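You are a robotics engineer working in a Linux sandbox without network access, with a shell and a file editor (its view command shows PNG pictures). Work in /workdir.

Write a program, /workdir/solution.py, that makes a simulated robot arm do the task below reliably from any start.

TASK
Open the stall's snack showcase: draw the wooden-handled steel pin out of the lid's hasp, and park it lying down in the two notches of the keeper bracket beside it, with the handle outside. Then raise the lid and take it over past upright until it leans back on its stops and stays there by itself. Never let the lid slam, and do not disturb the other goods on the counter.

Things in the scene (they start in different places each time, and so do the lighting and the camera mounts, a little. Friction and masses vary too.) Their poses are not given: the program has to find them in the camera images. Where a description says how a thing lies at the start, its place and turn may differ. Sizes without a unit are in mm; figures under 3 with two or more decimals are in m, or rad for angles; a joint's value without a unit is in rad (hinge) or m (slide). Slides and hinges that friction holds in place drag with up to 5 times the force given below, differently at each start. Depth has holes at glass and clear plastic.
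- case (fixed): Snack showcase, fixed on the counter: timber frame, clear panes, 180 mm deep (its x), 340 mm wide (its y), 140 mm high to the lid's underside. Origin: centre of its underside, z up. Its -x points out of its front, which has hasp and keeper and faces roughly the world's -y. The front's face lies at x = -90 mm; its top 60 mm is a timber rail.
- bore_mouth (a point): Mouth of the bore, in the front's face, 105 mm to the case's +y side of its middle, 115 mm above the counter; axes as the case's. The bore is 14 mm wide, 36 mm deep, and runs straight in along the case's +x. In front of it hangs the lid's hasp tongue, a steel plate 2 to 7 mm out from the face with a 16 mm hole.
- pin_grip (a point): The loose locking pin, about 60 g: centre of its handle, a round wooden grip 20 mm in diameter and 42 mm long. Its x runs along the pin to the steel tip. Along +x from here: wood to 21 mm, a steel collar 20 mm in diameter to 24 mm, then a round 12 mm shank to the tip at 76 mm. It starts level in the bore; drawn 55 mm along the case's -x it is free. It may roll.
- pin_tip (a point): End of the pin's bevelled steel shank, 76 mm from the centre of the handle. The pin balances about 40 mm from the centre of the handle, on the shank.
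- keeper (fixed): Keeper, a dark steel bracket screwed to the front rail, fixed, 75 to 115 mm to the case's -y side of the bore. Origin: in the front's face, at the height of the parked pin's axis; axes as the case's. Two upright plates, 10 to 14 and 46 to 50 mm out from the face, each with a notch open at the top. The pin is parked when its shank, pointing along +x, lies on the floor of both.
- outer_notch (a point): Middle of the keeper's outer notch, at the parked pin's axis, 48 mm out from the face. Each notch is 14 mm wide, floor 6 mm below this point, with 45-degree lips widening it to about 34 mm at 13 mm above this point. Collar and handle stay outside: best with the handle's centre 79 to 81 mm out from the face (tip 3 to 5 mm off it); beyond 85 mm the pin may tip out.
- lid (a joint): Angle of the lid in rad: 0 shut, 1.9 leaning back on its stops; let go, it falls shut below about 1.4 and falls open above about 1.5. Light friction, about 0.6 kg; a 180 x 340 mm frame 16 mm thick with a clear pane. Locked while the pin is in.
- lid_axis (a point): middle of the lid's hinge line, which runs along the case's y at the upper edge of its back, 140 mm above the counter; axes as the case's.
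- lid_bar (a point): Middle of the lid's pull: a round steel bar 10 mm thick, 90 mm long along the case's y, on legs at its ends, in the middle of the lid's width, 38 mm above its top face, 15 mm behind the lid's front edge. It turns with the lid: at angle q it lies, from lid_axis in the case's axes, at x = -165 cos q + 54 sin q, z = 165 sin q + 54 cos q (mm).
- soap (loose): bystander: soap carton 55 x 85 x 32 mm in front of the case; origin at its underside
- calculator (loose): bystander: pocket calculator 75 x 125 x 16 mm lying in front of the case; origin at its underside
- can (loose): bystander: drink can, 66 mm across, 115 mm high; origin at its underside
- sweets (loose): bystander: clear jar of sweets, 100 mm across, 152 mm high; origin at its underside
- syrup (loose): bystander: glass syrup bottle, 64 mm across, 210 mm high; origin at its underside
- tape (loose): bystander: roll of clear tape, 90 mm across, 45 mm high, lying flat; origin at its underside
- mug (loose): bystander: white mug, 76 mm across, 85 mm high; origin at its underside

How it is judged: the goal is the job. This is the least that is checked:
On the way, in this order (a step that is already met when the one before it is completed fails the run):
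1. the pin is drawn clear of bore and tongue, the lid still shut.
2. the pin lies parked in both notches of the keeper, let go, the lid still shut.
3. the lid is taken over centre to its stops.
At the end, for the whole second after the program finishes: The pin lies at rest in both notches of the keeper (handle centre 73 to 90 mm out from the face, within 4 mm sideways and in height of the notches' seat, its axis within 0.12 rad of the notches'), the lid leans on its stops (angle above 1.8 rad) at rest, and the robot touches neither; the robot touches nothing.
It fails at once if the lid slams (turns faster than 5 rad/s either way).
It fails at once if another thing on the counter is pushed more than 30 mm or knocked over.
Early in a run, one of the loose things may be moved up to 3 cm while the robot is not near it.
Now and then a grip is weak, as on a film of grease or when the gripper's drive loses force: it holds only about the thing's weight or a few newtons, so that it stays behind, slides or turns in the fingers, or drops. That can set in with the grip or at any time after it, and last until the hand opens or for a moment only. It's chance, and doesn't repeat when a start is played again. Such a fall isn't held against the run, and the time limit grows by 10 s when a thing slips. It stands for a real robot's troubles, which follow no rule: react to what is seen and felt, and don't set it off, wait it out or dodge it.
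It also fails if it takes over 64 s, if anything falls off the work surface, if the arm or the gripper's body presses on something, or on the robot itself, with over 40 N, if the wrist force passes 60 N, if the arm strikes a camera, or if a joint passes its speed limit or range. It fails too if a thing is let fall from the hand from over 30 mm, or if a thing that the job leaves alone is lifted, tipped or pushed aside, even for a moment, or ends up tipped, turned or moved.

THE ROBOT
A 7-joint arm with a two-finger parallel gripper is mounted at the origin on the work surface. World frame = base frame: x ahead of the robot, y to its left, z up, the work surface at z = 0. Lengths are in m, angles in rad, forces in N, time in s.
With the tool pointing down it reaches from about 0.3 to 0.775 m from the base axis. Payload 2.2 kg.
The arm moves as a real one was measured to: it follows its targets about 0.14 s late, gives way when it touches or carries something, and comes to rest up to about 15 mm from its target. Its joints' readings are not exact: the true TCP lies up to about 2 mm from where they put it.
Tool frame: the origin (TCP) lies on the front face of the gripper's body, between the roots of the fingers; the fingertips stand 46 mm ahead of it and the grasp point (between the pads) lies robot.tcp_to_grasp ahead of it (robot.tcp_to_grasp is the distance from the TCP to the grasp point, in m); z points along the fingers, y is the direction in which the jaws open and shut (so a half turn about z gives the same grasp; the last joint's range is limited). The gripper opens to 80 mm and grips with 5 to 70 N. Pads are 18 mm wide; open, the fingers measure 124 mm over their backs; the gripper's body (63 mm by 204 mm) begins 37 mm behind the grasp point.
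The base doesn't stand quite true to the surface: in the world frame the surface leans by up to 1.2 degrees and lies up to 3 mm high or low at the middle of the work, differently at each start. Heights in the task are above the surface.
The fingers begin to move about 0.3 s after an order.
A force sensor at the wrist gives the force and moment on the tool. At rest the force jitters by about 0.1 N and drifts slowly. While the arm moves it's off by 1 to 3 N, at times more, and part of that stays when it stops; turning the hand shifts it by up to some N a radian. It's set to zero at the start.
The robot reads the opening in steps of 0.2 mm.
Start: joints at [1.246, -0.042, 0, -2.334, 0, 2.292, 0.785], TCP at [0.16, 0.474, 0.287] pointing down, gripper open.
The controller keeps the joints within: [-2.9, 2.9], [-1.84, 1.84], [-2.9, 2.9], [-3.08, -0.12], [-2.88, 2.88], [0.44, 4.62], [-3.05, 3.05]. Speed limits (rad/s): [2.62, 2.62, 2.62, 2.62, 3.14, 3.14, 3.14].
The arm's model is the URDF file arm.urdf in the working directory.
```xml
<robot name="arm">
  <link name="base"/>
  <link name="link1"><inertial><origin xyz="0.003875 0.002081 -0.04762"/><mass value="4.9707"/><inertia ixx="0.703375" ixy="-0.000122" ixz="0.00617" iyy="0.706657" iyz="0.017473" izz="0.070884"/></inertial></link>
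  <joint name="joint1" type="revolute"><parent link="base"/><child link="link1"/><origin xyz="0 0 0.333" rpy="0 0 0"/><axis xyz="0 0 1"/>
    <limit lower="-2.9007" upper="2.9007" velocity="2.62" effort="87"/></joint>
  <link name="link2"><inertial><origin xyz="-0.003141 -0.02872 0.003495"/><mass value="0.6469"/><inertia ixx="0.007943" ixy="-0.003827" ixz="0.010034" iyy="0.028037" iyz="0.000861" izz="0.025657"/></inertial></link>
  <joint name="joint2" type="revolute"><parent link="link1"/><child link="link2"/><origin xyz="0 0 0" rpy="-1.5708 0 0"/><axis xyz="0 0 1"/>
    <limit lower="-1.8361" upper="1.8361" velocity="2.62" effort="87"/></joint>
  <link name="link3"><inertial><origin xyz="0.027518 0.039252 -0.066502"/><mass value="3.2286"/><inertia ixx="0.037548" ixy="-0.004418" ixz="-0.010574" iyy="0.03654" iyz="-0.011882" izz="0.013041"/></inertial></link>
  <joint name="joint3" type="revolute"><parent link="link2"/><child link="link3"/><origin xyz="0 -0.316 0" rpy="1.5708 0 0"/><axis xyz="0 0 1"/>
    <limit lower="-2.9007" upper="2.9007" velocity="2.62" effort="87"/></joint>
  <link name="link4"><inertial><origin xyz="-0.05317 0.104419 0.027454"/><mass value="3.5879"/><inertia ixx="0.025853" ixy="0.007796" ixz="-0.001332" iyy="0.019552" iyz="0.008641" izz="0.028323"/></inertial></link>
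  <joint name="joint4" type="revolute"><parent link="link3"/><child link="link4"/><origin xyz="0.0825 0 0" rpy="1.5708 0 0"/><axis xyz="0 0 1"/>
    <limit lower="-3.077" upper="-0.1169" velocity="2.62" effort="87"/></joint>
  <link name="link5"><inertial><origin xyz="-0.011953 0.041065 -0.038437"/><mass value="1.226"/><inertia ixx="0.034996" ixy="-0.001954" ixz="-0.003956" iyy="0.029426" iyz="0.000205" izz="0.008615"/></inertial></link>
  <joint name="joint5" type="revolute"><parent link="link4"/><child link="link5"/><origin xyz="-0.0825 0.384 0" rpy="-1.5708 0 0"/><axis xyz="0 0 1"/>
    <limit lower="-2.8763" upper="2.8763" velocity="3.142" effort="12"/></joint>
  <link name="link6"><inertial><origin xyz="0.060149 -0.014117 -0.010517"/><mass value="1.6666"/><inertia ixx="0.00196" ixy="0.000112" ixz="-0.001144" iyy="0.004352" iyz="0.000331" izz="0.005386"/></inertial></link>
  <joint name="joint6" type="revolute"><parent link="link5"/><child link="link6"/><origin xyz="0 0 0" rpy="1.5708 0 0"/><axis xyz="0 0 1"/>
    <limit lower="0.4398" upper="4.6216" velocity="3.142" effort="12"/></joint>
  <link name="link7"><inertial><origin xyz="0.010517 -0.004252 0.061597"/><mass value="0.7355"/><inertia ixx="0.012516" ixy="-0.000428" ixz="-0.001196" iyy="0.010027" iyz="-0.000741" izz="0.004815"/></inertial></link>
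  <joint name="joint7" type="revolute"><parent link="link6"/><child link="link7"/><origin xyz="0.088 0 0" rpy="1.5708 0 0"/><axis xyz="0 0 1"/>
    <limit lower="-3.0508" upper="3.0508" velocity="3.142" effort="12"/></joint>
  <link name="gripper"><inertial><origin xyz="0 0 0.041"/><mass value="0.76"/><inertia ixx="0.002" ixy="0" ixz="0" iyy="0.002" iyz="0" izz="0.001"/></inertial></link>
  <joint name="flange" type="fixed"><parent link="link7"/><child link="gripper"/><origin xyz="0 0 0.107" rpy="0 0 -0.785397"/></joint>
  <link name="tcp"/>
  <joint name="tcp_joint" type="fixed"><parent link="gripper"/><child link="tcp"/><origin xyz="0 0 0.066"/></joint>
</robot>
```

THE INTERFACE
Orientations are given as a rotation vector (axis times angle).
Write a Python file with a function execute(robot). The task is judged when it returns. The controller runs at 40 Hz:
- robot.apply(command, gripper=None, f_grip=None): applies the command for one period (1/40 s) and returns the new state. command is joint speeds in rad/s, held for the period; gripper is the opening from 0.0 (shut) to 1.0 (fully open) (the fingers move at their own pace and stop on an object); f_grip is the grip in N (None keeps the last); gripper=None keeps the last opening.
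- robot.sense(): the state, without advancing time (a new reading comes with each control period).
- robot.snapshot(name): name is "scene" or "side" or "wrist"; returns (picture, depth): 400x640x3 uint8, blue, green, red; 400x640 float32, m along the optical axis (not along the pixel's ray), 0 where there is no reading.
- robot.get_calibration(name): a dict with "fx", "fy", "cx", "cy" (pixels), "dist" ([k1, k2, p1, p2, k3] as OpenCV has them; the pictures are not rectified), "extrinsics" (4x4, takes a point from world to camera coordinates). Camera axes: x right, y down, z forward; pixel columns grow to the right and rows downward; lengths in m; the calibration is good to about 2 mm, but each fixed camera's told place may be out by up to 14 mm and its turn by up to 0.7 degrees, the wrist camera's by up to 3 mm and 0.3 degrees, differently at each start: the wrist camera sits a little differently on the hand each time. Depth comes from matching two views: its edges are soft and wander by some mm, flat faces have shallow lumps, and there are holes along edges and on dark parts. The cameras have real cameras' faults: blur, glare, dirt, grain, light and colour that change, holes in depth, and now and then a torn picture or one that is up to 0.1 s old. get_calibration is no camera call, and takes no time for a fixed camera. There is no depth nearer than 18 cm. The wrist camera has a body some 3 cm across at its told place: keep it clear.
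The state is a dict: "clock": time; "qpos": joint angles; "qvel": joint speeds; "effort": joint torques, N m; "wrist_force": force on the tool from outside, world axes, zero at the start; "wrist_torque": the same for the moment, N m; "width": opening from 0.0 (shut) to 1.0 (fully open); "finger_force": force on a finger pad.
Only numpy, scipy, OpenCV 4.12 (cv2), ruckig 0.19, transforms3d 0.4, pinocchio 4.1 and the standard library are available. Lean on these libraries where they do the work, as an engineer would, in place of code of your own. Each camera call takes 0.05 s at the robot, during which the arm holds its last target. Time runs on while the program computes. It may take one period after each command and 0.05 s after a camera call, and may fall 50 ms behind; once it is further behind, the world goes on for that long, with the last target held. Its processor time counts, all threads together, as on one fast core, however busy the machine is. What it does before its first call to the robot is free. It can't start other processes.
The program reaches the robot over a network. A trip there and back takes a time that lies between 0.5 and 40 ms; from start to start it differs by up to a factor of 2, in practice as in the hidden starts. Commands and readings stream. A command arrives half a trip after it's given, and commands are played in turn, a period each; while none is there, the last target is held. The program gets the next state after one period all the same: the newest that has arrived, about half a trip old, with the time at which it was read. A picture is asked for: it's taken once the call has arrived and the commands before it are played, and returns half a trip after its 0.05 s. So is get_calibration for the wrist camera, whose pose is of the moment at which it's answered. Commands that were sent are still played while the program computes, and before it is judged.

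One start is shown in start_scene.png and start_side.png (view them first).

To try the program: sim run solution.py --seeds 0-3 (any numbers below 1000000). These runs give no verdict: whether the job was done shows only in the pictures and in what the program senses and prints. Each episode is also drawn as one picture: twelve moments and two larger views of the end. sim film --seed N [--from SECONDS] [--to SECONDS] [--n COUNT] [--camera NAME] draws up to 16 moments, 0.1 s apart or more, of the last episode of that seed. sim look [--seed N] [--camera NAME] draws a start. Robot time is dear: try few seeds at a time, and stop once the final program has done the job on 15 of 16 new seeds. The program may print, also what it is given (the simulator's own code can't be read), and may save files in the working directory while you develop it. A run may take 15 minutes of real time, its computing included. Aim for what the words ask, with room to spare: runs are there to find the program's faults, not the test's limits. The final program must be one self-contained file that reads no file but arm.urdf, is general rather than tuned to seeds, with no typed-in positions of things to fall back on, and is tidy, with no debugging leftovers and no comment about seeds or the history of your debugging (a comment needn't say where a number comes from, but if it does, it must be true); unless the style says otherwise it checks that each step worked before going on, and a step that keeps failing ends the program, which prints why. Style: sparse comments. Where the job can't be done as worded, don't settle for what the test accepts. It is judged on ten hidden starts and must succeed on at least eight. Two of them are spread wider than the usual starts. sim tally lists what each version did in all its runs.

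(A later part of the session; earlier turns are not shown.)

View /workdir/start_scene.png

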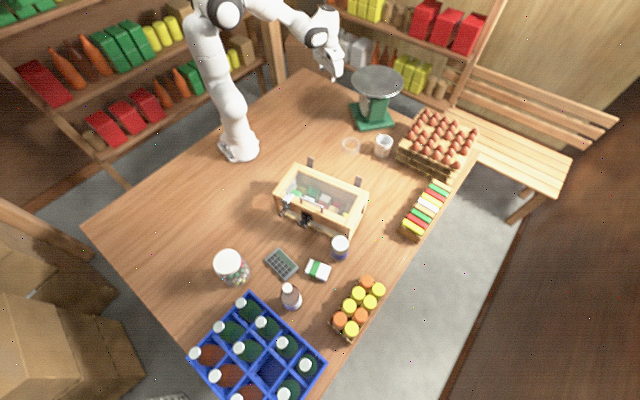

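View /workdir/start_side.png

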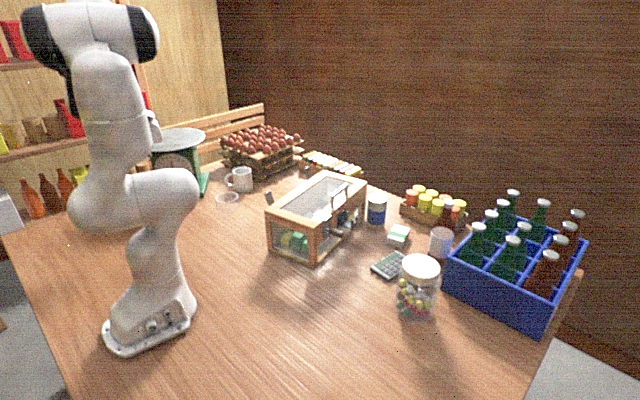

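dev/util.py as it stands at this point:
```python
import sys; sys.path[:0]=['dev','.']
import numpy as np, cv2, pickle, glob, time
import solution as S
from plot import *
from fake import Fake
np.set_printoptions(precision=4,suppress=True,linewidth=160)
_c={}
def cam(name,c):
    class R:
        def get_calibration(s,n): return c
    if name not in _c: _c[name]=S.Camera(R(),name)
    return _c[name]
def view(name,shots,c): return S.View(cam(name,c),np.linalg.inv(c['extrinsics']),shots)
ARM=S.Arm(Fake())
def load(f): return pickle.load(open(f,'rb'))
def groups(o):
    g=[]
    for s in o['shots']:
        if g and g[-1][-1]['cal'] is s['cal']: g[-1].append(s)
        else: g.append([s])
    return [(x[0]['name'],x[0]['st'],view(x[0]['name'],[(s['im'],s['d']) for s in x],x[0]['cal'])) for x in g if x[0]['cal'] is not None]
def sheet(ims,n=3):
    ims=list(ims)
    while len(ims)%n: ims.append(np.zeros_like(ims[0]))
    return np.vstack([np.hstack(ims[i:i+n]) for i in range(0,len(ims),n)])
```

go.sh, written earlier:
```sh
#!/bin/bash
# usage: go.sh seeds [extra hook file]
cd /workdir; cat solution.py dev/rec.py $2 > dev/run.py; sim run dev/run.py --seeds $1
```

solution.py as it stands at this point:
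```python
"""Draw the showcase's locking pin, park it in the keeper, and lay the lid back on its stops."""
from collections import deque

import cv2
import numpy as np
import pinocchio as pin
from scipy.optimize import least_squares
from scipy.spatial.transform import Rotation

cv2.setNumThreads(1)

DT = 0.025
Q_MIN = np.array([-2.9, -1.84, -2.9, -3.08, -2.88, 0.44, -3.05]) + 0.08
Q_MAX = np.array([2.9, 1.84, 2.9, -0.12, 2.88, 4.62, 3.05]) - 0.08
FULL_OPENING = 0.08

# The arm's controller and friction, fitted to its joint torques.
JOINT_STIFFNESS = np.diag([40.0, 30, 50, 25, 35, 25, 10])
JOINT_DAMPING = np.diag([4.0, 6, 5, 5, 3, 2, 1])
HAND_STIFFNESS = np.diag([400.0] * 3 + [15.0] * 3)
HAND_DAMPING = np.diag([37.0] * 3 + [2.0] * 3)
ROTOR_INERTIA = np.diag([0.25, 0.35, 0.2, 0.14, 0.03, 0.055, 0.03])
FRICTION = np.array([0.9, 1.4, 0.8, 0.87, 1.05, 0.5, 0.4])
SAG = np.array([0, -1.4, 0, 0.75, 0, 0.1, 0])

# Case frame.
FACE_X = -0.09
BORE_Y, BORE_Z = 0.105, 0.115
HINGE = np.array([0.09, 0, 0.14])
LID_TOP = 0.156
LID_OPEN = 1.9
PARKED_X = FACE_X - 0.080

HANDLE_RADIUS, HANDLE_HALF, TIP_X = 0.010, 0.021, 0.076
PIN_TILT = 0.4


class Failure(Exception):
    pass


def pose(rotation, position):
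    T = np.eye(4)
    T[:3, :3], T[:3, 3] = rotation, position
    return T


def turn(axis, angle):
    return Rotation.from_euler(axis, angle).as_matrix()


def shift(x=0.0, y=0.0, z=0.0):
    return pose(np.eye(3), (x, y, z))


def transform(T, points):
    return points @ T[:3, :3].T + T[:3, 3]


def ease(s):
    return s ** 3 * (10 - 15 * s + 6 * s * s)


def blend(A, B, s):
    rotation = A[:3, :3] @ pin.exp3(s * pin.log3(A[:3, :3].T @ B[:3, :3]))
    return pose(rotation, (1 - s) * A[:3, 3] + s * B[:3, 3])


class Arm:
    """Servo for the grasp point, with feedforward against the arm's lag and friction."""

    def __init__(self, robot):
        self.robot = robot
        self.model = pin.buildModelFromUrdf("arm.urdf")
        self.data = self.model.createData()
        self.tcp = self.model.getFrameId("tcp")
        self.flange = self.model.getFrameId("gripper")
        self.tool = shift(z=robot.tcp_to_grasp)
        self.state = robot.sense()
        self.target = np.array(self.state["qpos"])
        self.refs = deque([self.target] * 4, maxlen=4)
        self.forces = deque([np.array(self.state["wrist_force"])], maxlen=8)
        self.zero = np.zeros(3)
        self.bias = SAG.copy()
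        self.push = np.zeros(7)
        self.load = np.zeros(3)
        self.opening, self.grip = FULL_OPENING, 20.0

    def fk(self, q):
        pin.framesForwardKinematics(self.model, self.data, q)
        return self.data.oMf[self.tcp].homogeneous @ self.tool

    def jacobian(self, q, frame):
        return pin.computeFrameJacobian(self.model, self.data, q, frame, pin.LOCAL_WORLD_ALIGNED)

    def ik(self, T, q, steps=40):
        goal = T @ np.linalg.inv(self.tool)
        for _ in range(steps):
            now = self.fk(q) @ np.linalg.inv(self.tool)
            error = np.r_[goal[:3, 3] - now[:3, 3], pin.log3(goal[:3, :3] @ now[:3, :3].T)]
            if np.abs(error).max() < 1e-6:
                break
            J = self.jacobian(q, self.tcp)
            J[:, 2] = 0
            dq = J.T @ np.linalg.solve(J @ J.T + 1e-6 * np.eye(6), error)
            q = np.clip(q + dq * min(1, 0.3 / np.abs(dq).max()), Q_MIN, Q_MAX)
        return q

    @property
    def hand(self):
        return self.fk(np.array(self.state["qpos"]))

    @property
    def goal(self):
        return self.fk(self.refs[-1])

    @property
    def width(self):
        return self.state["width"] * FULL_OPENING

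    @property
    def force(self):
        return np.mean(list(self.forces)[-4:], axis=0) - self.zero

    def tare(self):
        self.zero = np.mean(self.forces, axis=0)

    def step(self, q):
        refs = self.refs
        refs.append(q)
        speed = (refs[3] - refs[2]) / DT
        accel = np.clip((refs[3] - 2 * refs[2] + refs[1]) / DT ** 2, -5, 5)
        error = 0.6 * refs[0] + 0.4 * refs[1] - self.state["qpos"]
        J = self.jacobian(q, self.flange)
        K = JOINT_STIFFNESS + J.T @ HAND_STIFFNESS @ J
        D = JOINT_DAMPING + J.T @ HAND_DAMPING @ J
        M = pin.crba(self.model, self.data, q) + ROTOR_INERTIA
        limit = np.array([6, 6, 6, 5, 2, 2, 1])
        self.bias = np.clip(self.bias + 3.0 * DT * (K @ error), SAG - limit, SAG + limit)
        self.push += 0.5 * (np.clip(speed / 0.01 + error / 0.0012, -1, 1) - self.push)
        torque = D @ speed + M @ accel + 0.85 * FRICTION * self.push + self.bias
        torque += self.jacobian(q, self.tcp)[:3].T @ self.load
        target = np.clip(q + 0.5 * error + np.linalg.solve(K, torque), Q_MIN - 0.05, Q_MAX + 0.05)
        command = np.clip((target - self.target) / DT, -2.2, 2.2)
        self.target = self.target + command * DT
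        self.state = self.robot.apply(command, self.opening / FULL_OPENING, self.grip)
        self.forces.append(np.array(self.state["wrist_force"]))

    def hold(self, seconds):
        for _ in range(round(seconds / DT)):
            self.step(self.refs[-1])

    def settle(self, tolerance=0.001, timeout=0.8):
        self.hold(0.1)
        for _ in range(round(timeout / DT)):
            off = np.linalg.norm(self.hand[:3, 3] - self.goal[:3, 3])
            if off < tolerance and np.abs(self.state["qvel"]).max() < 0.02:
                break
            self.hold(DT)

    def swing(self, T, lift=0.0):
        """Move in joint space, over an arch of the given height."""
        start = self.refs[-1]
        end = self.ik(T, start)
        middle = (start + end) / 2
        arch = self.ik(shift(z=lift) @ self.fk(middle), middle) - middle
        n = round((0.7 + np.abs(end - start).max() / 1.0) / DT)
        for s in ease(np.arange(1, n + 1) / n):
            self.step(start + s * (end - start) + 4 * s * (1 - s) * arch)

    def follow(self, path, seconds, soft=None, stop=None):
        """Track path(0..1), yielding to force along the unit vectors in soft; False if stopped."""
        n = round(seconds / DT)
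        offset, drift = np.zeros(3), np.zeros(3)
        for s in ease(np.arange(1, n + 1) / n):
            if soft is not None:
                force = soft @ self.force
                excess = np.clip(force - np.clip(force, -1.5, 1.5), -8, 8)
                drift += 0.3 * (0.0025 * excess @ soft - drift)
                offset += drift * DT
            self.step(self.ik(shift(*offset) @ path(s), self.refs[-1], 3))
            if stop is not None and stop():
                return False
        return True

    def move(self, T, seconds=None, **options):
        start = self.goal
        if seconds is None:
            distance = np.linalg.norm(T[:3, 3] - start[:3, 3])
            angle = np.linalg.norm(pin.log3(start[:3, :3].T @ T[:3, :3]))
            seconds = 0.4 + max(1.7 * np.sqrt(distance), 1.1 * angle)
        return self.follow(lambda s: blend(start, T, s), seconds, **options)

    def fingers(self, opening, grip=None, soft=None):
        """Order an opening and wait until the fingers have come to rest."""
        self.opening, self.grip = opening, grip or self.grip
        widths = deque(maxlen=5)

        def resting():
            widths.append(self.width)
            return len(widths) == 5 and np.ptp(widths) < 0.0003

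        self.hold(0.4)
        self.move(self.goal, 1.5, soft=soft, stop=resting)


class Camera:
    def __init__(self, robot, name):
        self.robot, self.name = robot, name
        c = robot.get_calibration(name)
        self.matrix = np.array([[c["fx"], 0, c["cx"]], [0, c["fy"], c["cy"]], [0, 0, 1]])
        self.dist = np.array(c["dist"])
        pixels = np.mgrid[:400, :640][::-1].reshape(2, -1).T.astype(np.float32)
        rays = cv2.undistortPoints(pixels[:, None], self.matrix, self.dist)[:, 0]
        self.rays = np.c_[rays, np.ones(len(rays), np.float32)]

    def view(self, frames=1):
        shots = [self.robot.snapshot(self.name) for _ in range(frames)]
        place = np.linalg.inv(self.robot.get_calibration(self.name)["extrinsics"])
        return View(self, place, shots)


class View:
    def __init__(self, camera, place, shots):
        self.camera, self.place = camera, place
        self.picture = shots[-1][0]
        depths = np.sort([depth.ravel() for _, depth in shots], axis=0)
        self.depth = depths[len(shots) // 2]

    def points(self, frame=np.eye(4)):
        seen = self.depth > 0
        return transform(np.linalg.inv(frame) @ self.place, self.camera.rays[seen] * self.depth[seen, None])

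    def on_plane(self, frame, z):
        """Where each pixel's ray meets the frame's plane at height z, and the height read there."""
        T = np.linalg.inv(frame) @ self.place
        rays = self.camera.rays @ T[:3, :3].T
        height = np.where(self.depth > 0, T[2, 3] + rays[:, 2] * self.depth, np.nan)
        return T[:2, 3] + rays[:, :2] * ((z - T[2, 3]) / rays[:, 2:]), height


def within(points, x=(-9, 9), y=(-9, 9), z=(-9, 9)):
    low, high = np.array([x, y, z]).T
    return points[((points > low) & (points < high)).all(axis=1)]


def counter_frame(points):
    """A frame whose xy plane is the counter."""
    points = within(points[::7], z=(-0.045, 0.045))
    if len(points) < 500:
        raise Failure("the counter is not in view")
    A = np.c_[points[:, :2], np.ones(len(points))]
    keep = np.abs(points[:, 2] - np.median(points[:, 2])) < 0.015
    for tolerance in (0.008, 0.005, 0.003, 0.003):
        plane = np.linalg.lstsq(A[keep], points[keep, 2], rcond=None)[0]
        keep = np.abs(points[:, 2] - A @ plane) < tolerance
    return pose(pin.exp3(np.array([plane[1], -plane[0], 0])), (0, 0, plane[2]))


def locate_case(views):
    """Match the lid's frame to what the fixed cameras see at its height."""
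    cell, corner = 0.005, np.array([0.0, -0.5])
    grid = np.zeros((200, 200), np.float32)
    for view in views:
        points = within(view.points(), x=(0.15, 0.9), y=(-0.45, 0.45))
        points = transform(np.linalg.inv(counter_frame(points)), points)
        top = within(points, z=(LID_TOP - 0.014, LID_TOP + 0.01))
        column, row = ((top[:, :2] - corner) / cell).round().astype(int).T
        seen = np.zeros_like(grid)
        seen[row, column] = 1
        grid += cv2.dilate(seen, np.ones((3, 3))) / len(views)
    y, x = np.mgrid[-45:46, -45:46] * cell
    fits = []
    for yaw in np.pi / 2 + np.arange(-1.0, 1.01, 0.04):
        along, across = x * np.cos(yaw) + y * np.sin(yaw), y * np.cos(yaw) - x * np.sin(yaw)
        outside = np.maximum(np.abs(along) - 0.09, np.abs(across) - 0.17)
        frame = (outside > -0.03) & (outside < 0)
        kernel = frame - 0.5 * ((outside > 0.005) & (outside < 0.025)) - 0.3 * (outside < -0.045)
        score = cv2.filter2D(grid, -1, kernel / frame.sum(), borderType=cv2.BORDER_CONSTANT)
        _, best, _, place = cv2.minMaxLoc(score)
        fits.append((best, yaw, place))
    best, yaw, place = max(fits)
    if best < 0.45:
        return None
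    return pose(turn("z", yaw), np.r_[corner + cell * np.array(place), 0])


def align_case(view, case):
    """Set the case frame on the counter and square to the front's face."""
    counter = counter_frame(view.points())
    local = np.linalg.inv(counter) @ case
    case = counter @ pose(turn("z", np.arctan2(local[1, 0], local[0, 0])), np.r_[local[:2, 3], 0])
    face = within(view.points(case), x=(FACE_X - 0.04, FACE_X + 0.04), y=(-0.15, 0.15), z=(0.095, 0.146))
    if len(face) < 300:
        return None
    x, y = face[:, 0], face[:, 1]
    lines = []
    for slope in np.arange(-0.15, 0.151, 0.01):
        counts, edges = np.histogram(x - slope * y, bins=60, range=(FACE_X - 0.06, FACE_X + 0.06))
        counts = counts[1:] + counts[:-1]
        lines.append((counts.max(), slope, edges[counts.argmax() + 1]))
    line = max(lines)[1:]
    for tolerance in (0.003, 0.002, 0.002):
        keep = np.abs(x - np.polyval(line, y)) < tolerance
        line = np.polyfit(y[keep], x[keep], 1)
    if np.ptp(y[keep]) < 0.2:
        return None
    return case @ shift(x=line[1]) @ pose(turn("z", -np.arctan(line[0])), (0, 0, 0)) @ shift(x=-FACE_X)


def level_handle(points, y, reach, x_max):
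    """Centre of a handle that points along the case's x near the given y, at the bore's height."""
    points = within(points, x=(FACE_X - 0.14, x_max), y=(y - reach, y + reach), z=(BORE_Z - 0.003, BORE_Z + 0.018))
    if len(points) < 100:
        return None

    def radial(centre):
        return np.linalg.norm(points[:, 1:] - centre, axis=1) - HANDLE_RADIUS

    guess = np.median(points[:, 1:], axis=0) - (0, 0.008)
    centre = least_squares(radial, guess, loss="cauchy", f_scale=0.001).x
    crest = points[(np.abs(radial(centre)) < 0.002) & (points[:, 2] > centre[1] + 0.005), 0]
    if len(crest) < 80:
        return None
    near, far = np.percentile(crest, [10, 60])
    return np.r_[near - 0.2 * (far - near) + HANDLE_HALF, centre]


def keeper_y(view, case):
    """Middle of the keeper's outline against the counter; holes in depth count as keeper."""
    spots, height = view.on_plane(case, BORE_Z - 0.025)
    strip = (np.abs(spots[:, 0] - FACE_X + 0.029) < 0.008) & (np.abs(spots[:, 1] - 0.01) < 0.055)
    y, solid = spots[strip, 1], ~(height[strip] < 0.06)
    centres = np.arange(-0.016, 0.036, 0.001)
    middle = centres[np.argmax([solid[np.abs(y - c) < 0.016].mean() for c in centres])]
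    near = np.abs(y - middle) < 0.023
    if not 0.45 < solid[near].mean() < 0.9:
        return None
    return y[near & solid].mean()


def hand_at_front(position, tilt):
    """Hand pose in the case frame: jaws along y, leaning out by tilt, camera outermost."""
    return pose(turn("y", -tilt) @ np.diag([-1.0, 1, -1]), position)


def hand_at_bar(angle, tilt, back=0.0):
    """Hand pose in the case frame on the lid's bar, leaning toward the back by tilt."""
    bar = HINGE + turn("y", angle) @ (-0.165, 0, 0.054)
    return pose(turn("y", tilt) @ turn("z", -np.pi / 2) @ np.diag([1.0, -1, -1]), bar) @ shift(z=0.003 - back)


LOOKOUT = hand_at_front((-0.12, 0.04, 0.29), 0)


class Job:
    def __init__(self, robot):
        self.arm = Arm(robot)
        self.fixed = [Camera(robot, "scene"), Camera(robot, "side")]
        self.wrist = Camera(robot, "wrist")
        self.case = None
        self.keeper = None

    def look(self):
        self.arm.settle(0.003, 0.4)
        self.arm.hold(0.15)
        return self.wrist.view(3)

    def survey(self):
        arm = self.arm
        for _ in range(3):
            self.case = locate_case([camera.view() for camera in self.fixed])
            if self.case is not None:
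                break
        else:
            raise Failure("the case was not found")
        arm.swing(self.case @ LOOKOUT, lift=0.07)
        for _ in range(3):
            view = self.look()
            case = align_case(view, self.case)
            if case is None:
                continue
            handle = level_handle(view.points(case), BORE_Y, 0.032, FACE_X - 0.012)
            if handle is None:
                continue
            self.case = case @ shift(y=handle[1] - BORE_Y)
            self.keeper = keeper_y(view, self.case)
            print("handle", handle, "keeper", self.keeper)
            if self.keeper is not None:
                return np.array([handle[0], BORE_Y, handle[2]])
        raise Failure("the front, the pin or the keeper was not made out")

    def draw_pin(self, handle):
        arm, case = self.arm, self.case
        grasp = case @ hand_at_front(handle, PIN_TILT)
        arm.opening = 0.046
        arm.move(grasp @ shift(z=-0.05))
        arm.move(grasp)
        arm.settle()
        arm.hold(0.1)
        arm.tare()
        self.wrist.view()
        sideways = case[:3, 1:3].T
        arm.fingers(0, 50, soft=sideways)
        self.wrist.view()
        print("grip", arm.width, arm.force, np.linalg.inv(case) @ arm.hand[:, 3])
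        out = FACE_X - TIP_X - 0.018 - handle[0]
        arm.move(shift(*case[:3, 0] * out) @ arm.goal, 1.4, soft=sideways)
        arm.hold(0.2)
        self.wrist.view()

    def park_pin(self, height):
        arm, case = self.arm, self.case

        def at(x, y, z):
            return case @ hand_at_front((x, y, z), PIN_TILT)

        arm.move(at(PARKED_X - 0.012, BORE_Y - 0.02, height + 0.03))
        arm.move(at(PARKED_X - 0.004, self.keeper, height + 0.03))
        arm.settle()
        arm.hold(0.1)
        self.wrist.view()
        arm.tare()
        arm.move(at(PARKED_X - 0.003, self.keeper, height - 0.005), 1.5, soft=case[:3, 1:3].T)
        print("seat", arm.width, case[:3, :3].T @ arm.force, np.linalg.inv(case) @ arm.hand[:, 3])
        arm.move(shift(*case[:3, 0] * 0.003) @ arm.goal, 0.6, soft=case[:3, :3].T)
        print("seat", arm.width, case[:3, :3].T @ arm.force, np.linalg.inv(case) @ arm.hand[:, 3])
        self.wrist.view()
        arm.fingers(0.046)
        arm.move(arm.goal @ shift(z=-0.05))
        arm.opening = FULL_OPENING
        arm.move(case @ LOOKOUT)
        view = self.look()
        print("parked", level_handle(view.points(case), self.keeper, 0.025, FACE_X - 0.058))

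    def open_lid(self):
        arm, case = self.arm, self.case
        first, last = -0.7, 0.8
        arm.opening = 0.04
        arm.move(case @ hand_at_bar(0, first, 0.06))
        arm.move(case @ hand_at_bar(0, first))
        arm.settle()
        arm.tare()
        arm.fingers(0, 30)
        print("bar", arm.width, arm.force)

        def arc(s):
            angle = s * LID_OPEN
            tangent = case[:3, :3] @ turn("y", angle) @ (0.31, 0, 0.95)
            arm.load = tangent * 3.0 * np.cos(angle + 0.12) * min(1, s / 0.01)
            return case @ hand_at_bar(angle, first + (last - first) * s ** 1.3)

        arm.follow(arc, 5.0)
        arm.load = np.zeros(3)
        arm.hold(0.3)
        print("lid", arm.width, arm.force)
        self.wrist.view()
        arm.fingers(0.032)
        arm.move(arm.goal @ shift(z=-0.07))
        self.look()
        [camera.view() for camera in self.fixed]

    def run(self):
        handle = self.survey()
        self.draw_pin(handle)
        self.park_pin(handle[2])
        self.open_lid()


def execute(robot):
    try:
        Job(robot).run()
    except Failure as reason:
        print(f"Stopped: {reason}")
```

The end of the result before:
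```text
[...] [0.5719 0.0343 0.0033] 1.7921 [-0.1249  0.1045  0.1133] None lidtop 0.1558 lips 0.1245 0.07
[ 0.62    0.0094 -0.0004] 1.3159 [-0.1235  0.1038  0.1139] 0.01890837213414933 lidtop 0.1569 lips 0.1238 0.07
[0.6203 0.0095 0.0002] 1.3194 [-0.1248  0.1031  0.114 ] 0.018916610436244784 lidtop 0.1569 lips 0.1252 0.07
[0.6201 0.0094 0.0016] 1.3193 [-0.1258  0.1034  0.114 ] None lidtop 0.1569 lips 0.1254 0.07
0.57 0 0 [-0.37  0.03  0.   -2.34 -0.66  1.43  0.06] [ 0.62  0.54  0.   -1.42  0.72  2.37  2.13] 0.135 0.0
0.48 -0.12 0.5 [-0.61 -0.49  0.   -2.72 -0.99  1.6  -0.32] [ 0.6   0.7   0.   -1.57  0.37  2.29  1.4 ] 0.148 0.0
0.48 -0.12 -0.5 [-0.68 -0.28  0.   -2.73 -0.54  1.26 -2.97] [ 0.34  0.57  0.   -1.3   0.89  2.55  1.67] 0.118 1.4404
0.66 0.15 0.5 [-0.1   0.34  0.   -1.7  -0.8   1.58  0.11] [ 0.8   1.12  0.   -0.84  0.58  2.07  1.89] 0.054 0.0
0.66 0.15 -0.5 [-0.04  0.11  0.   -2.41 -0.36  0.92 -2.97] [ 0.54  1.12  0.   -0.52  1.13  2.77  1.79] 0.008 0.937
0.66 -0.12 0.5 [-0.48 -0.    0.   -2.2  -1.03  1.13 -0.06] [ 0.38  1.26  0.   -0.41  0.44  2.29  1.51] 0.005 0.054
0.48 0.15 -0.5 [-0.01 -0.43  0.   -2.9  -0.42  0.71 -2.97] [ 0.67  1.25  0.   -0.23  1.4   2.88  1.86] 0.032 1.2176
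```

```bash
cd /workdir; python3 - <<'E'
s=open('solution.py').read()
s=s.replace('''    @property
    def hand(self):''','''    def posture(self, T):
        """Elbow-up joints for a hand pose, whatever the present ones."""
        bearing = np.arctan2(T[1, 3], T[0, 3])
        roll = np.pi / 4 + bearing - np.arctan2(T[1, 0], T[0, 0])
        roll = (roll + np.pi) % (2 * np.pi) - np.pi
        return self.ik(T, np.array([bearing, 0.2, 0, -2.1, 0, 2.2, np.clip(roll, -2.8, 2.8)]))

    @property
    def hand(self):''').replace("end = self.ik(T, start)","end = self.posture(T)")
open('solution.py','w').write(s)
E
dev/go.sh 0-1
```

```text
seed 0: ran (27.97 s, 0.36 s of it while the program computed)
  peaks (forces smoothed over 0.04 s; joint_speed as a share of its limit): {'wrist_N': 7.37, 'joint_speed': 0.64}
  printed:
    handle [-0.1233  0.1007  0.1134] keeper 0.026609325647950877
    grip 0.019021118012422362 [0.0208 0.0769 0.1155] [-0.1233  0.1048  0.1137  1.    ]
    seat 0.019021118012422362 [-0.3573  0.8012  3.2458] [-0.173   0.026   0.1122  1.    ]
    seat 0.019021118012422362 [-1.1154  0.1791  4.3302] [-0.1707  0.0253  0.1122  1.    ]
    parked [-0.1685  0.0262  0.1127]
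    bar 0.009346583850931676 [ 0.5063 -4.4803 -1.9009]
    lid 0.009346583850931676 [ 4.409  -5.893  -2.4788]
    data/r_219107314.pkl t=26.6
seed 1: ran (27.81 s, 0.24 s of it while the program computed)
  peaks (forces smoothed over 0.04 s; joint_speed as a share of its limit): {'wrist_N': 8.38, 'joint_speed': 0.55}
  printed:
    handle [-0.1238  0.1043  0.1131] keeper 0.006805052489255795
    grip 0.019021118012422362 [-1.8887  0.2071  1.8345] [-0.1239  0.1051  0.1134  1.    ]
    seat 0.019021118012422362 [-0.3602  1.111   3.8453] [-0.173   0.0067  0.1121  1.    ]
    seat 0.019021118012422362 [-1.1496  1.142   3.1663] [-0.171   0.0068  0.1124  1.    ]
    parked [-0.1679  0.0046  0.1123]
    bar 0.009346583850931676 [ 3.2264 -2.747  -3.14  ]
    lid 0.009346583850931676 [ 5.2139  1.7947 -0.7448]
    data/r_219111016.pkl t=26.5
seed 0 drawn, picture: /workdir/pics/film_11_0.png
seed 1 drawn, picture: /workdir/pics/film_11_1.png
2 run
```

View /workdir/pics/film_11_0.png

```bash
cd /workdir; cat > dev/show.py <<'E'
from util import *
o=load(sys.argv[1]); C=o['case']; Ci=np.linalg.inv(C)
g=groups(o); ims=[]
for n,st,v in g[2:]:
    if n=='wrist' or len(sys.argv)>2:
        im=v.picture.copy(); cv2.putText(im,'%.1f'%st['clock'],(5,20),0,.7,(0,0,255),2); ims.append(im)
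cv2.imwrite('pics/shots.png',sheet(ims))
L=o['log']; t=np.array([l[0]['clock'] for l in L]); H=np.array([Ci@ARM.fk(l[0]['qpos']) for l in L]); G=np.array([Ci@ARM.fk(l[1]) for l in L])
G=np.r_[G[:1],G[:1],.6*G[:-2]+.4*G[1:-1]]
F=np.array([l[0]['wrist_force'] for l in L])@C[:3,:3]; Tq=np.array([l[0]['wrist_torque'] for l in L])@C[:3,:3]
cv2.imwrite('pics/log.png',np.vstack([plot(t,H[:,:3,3],'pos'),plot(t,(H-G)[:,:3,3]*1e3,'err',ylim=(-8,8)),plot(t,F,'F'),plot(t,Tq,'T'),plot(t,[[l[0]['width']*80,l[0]['finger_force']] for l in L],'w,ff')]))
E
python3 dev/show.py data/r_219107314.pkl
```

View /workdir/pics/shots.png

View /workdir/pics/log.png

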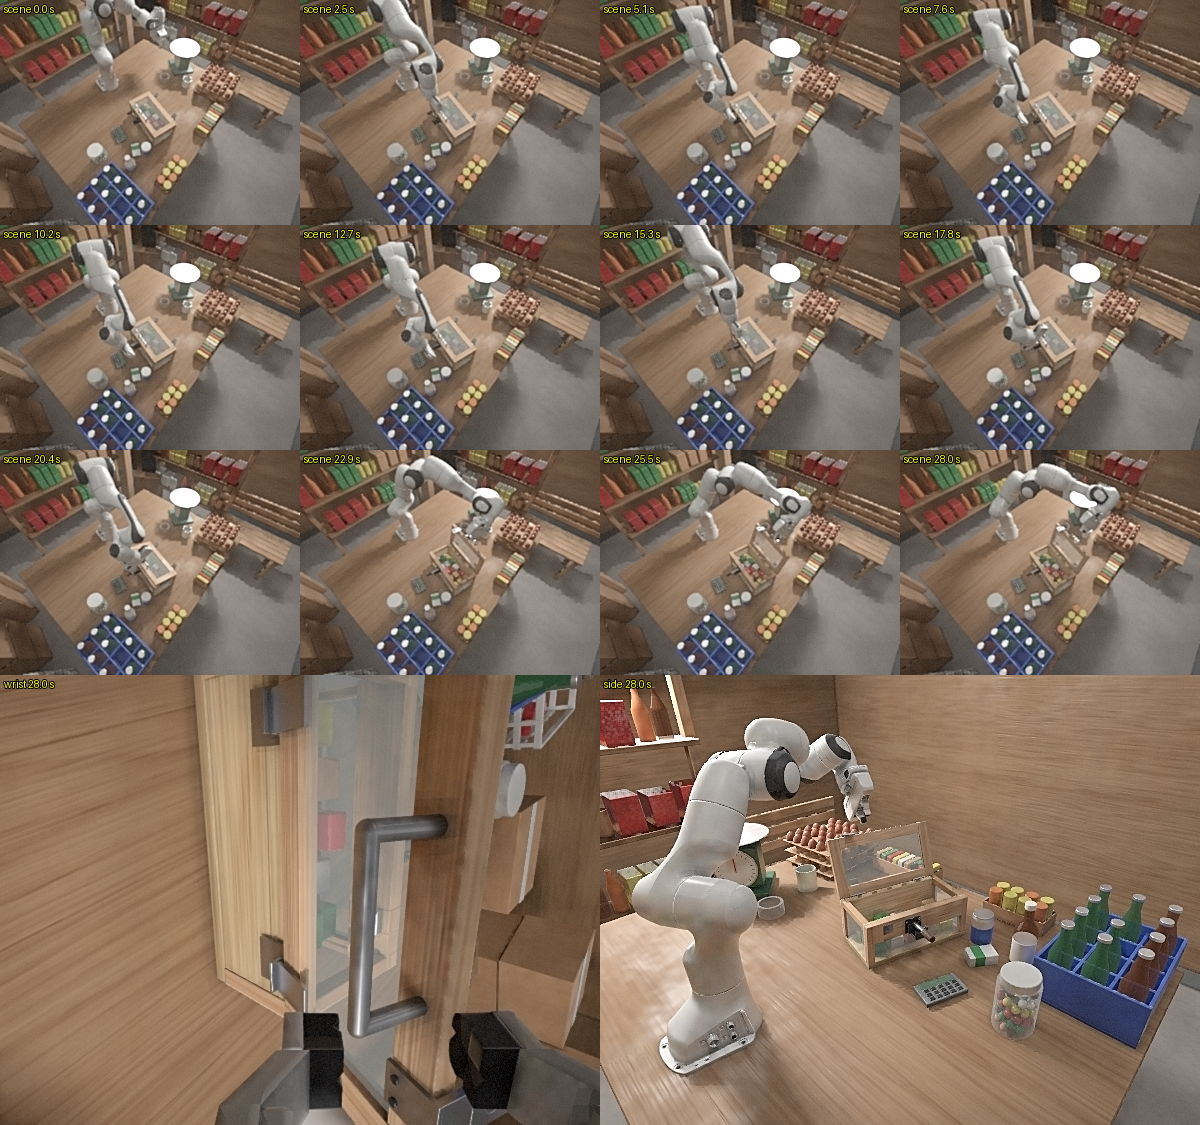

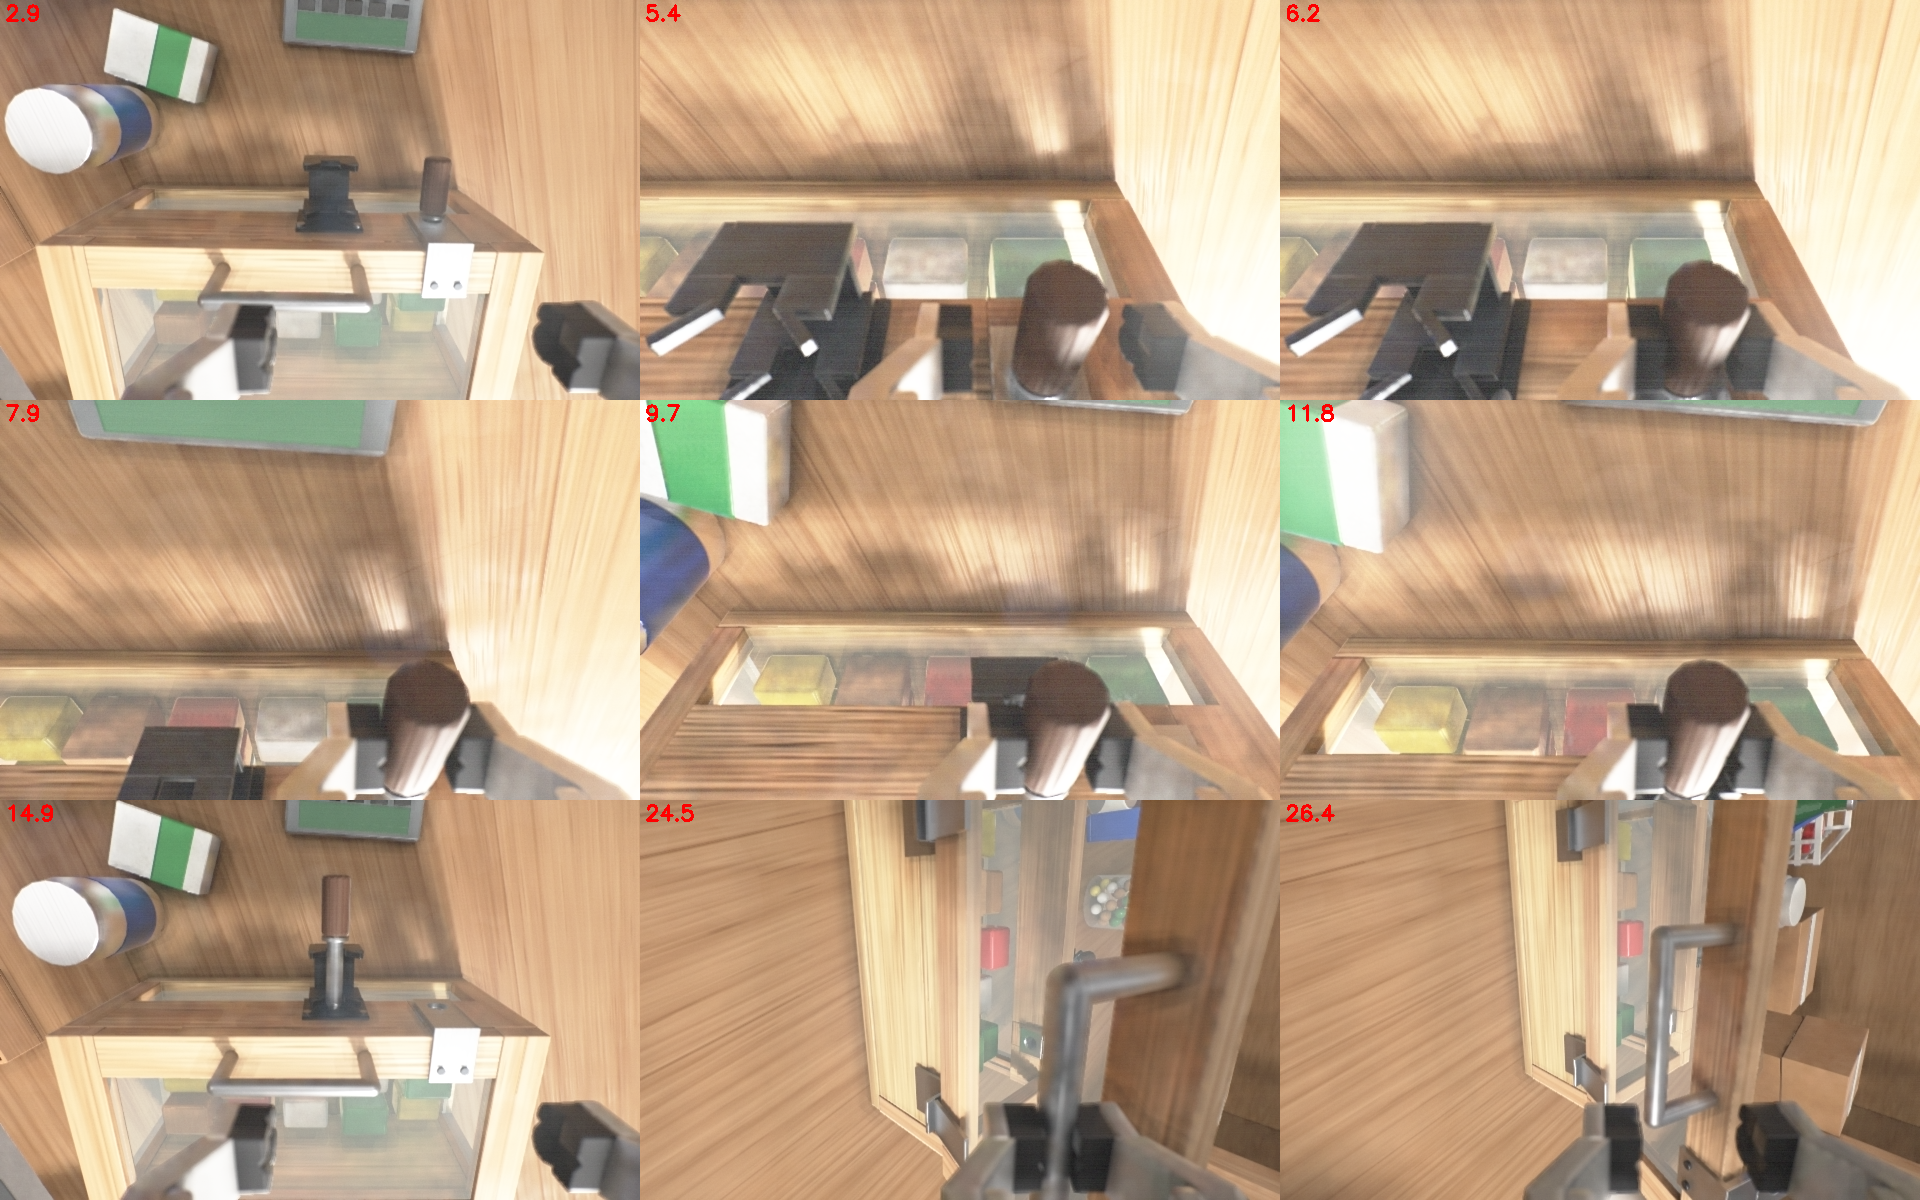

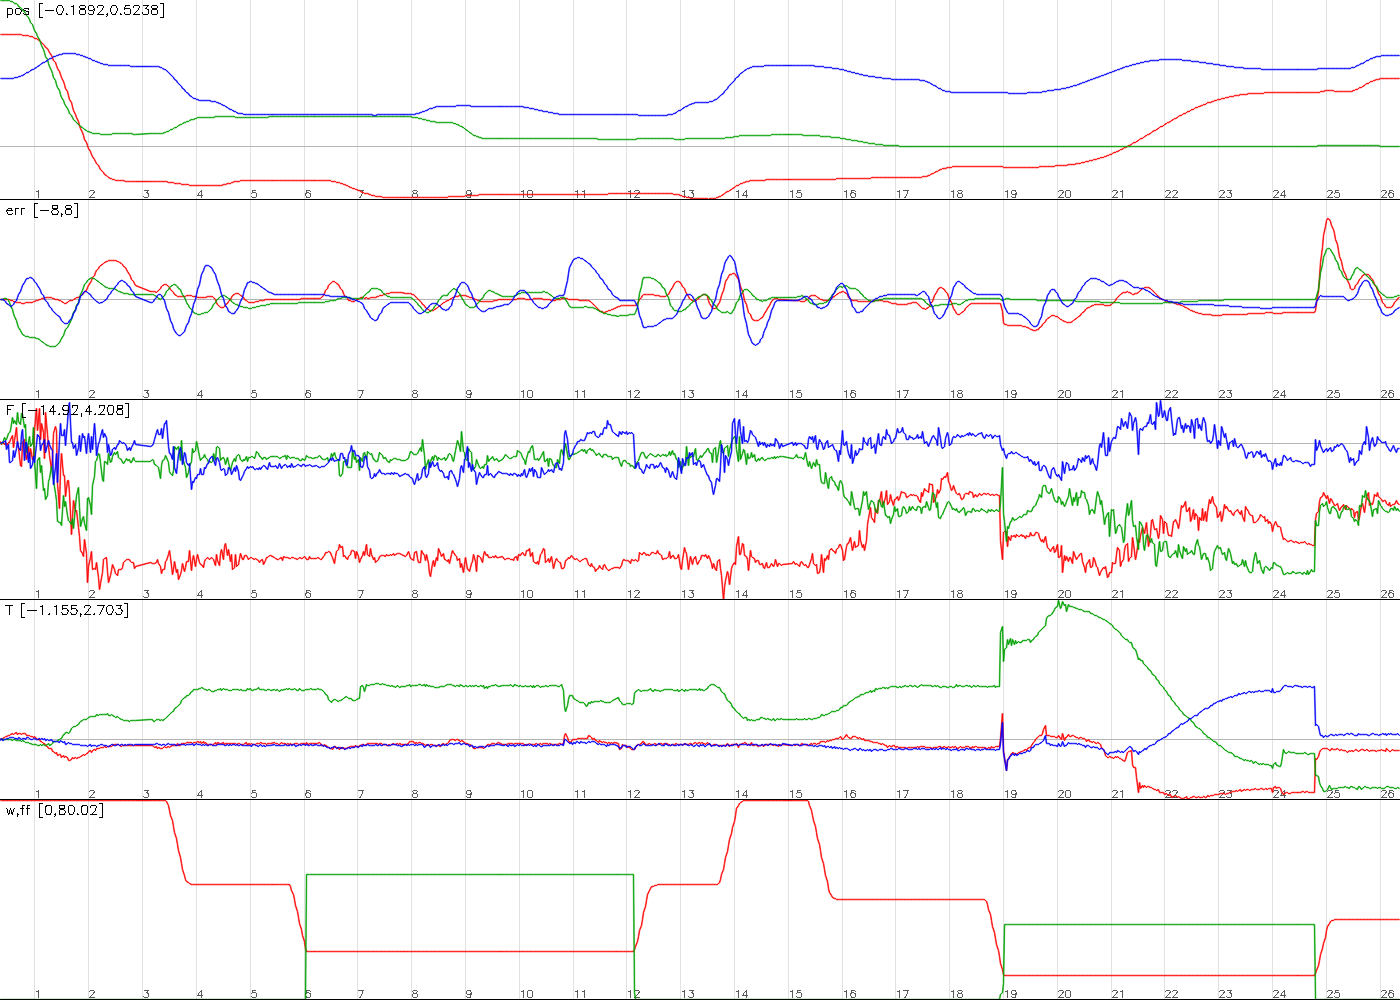

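```bash
cd /workdir; python3 - <<'E'
s=open('solution.py').read()
s=s.replace("""        self.bias = np.clip(self.bias + 3.0 * DT * (K @ error), SAG - limit, SAG + limit)
""","""        if not self.compliant:
            self.bias = np.clip(self.bias + 3.0 * DT * (K @ error), SAG - limit, SAG + limit)
""").replace("""        self.load = np.zeros(3)
        self.opening,""","""        self.load = np.zeros(3)
        self.compliant = False
        self.opening,""").replace("""        arm.fingers(0, 30)
""","""        arm.compliant = True
        arm.fingers(0, 30)
""").replace("""        arm.fingers(0.032)
""","""        arm.fingers(0.032)
        arm.compliant = False
""")
open('solution.py','w').write(s)
E
dev/go.sh 2-9
```

```text
seed 2: stopped at 26.32 s: the force at the wrist passed 60 N (26.32 s, 0.37 s of it while the program computed)
  peaks (forces smoothed over 0.04 s; joint_speed as a share of its limit): {'wrist_N': 66.29, 'joint_speed': 0.65}
  printed:
    handle [-0.1238  0.1061  0.1141] keeper 0.01832724562392173
    grip 0.019021118012422362 [ 0.2996 -0.1835  0.4042] [-0.1238  0.1049  0.1145  1.    ]
    seat 0.019021118012422362 [-0.382   0.9316  3.2958] [-0.173   0.0178  0.1134  1.    ]
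    seat 0.019021118012422362 [-1.1668  1.1561  4.4799] [-0.171   0.0177  0.1134  1.    ]
    parked [-0.1698  0.0194  0.1132]
    bar 0.009346583850931676 [-1.6665 -1.2938  1.3334]
    lid 0.009346583850931676 [-6.3235 -3.8055  2.7969]
seed 3: ran (28.14 s, 0.28 s of it while the program computed)
  peaks (forces smoothed over 0.04 s; joint_speed as a share of its limit): {'wrist_N': 6.07, 'joint_speed': 0.57}
  printed:
    handle [-0.1222  0.1093  0.1138] keeper 0.00680579085982272
    grip 0.019021118012422362 [ 0.1878 -0.0076  0.189 ] [-0.1222  0.1049  0.1142  1.    ]
    seat 0.019021118012422362 [0.321  0.1795 2.8234] [-0.173   0.0064  0.1129  1.    ]
    seat 0.019021118012422362 [-0.8316  0.1112  3.6158] [-0.1717  0.0059  0.1128  1.    ]
    parked [-0.1702  0.0061  0.113 ]
    bar 0.009346583850931676 [-0.7703 -1.6442  2.0027]
    lid 0.009346583850931676 [-0.1434 -0.3421  1.6606]
    data/r_219252524.pkl t=26.8
seed 4: ran (28.73 s, 0.39 s of it while the program computed)
  peaks (forces smoothed over 0.04 s; joint_speed as a share of its limit): {'wrist_N': 48.94, 'joint_speed': 0.71}
  printed:
    handle [-0.1219  0.0998  0.1136] keeper 0.005056470773781607
    grip 0.019021118012422362 [ 0.0826  0.0395 -0.0466] [-0.1219  0.105   0.1138  1.    ]
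    seat 0.019021118012422362 [-0.0733  0.8255  3.1392] [-0.1729  0.0041  0.1125  1.    ]
    seat 0.019021118012422362 [-0.544   0.0047  4.2073] [-0.1702  0.0042  0.1124  1.    ]
    parked [-0.1685  0.0041  0.1127]
    bar 0.009346583850931676 [-2.4719  0.2075  3.5266]
    lid 0.009346583850931676 [19.6547  7.2602  5.8042]
    data/r_219248808.pkl t=27.3
seed 5: ran (28.39 s, 0.31 s of it while the program computed)
  peaks (forces smoothed over 0.04 s; joint_speed as a share of its limit): {'wrist_N': 49.08, 'joint_speed': 0.66}
  printed:
    handle [-0.1254  0.1079  0.114 ] keeper 0.004678477784825047
    grip 0.019021118012422362 [ 0.4898 -0.2132  0.1415] [-0.1254  0.105   0.1143  1.    ]
    seat 0.019021118012422362 [-0.2814  0.4689  3.3412] [-0.173   0.004   0.1131  1.    ]
    seat 0.019021118012422362 [-1.0178  1.0785  4.4595] [-0.1706  0.0039  0.113   1.    ]
    parked [-0.1691  0.0055  0.1132]
    bar 0.009346583850931676 [-0.5565  1.0061  3.9535]
    lid 0.009346583850931676 [0.9963 7.3645 0.2232]
    data/r_219249754.pkl t=27.0
seed 6: ran (28.38 s, 0.33 s of it while the program computed)
  peaks (forces smoothed over 0.04 s; joint_speed as a share of its limit): {'wrist_N': 53.37, 'joint_speed': 0.64}
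  printed:
    handle [-0.1224  0.1072  0.1134] keeper 0.015237243750997232
    grip 0.019021118012422362 [0.1779 0.1827 0.5768] [-0.1224  0.1051  0.1138  1.    ]
    seat 0.019021118012422362 [0.3353 0.6688 3.4125] [-0.173   0.0147  0.1125  1.    ]
    seat 0.019021118012422362 [-0.508  -0.1585  4.2258] [-0.1704  0.0143  0.1125  1.    ]
    parked [-0.1697  0.0154  0.1129]
    bar 0.009346583850931676 [-0.9473 -1.4184 -0.4525]
    lid 0.0004919254658385093 [-1.1679 -6.4218 -6.6557]
    data/r_219288550.pkl t=27.0
seed 7: ran (28.38 s, 0.3 s of it while the program computed)
  peaks (forces smoothed over 0.04 s; joint_speed as a share of its limit): {'wrist_N': 49.0, 'joint_speed': 0.72}
  printed:
    handle [-0.1222  0.0937  0.1134] keeper 0.02437147821394852
    grip 0.019021118012422362 [-0.152   0.3305  0.0568] [-0.1222  0.105   0.1137  1.    ]
    seat 0.019021118012422362 [-0.93    1.9891  3.4487] [-0.1729  0.024   0.1125  1.    ]
    seat 0.019021118012422362 [-1.3174  0.8818  3.0616] [-0.1704  0.0242  0.1127  1.    ]
    parked [-0.1684  0.0238  0.1126]
    bar 0.009346583850931676 [-1.6953 -2.3744  2.744 ]
    lid 0.009346583850931676 [33.1619  6.5614 18.2562]
    data/r_219292474.pkl t=27.1
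seed 8: ran (27.84 s, 0.27 s of it while the program computed)
  peaks (forces smoothed over 0.04 s; joint_speed as a share of its limit): {'wrist_N': 6.34, 'joint_speed': 0.57}
  printed:
    handle [-0.1251  0.1143  0.1131] keeper 0.005771967486854871
    grip 0.019021118012422362 [-0.1056 -0.1739  0.3268] [-0.125   0.105   0.1135  1.    ]
    seat 0.019021118012422362 [-0.3603  0.6209  4.1664] [-0.1733  0.0052  0.1125  1.    ]
    seat 0.019021118012422362 [-0.7469 -0.5651  2.9575] [-0.1703  0.0051  0.1128  1.    ]
    parked [-0.1693  0.0055  0.1122]
    bar 0.009346583850931676 [ 1.4699 -2.5585 -0.2153]
    lid 0.009346583850931676 [-2.443   2.2346  0.1833]
    data/r_219293554.pkl t=26.5
seed 9: ran (27.57 s, 0.3 s of it while the program computed)
  peaks (forces smoothed over 0.04 s; joint_speed as a share of its limit): {'wrist_N': 5.99, 'joint_speed': 0.56}
  printed:
    handle [-0.1249  0.093   0.1132] keeper 0.026527154070839366
    grip 0.019021118012422362 [0.4312 0.0223 0.1711] [-0.1249  0.1048  0.1136  1.    ]
    seat 0.019021118012422362 [-0.0227  0.5004  3.2252] [-0.1732  0.0262  0.1123  1.    ]
    seat 0.01967701863354037 [-0.8131 -0.4887  1.2054] [-0.1701  0.0264  0.1112  1.    ]
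    parked [-0.1685  0.0279  0.1126]
    bar 0.009346583850931676 [ 1.2574 -0.8684 -0.5516]
    lid 0.009346583850931676 [0.3009 1.0502 4.7147]
    data/r_219297998.pkl t=26.3
seed 2 drawn, picture: /workdir/pics/film_19_2.png
seed 3 drawn, picture: /workdir/pics/film_19_3.png
seed 4 drawn, picture: /workdir/pics/film_19_4.png
seed 5 drawn, picture: /workdir/pics/film_19_5.png
seed 6 drawn, picture: /workdir/pics/film_19_6.png
seed 7 drawn, picture: /workdir/pics/film_19_7.png
seed 8 drawn, picture: /workdir/pics/film_19_8.png
seed 9 drawn, picture: /workdir/pics/film_19_9.png
8 run
```

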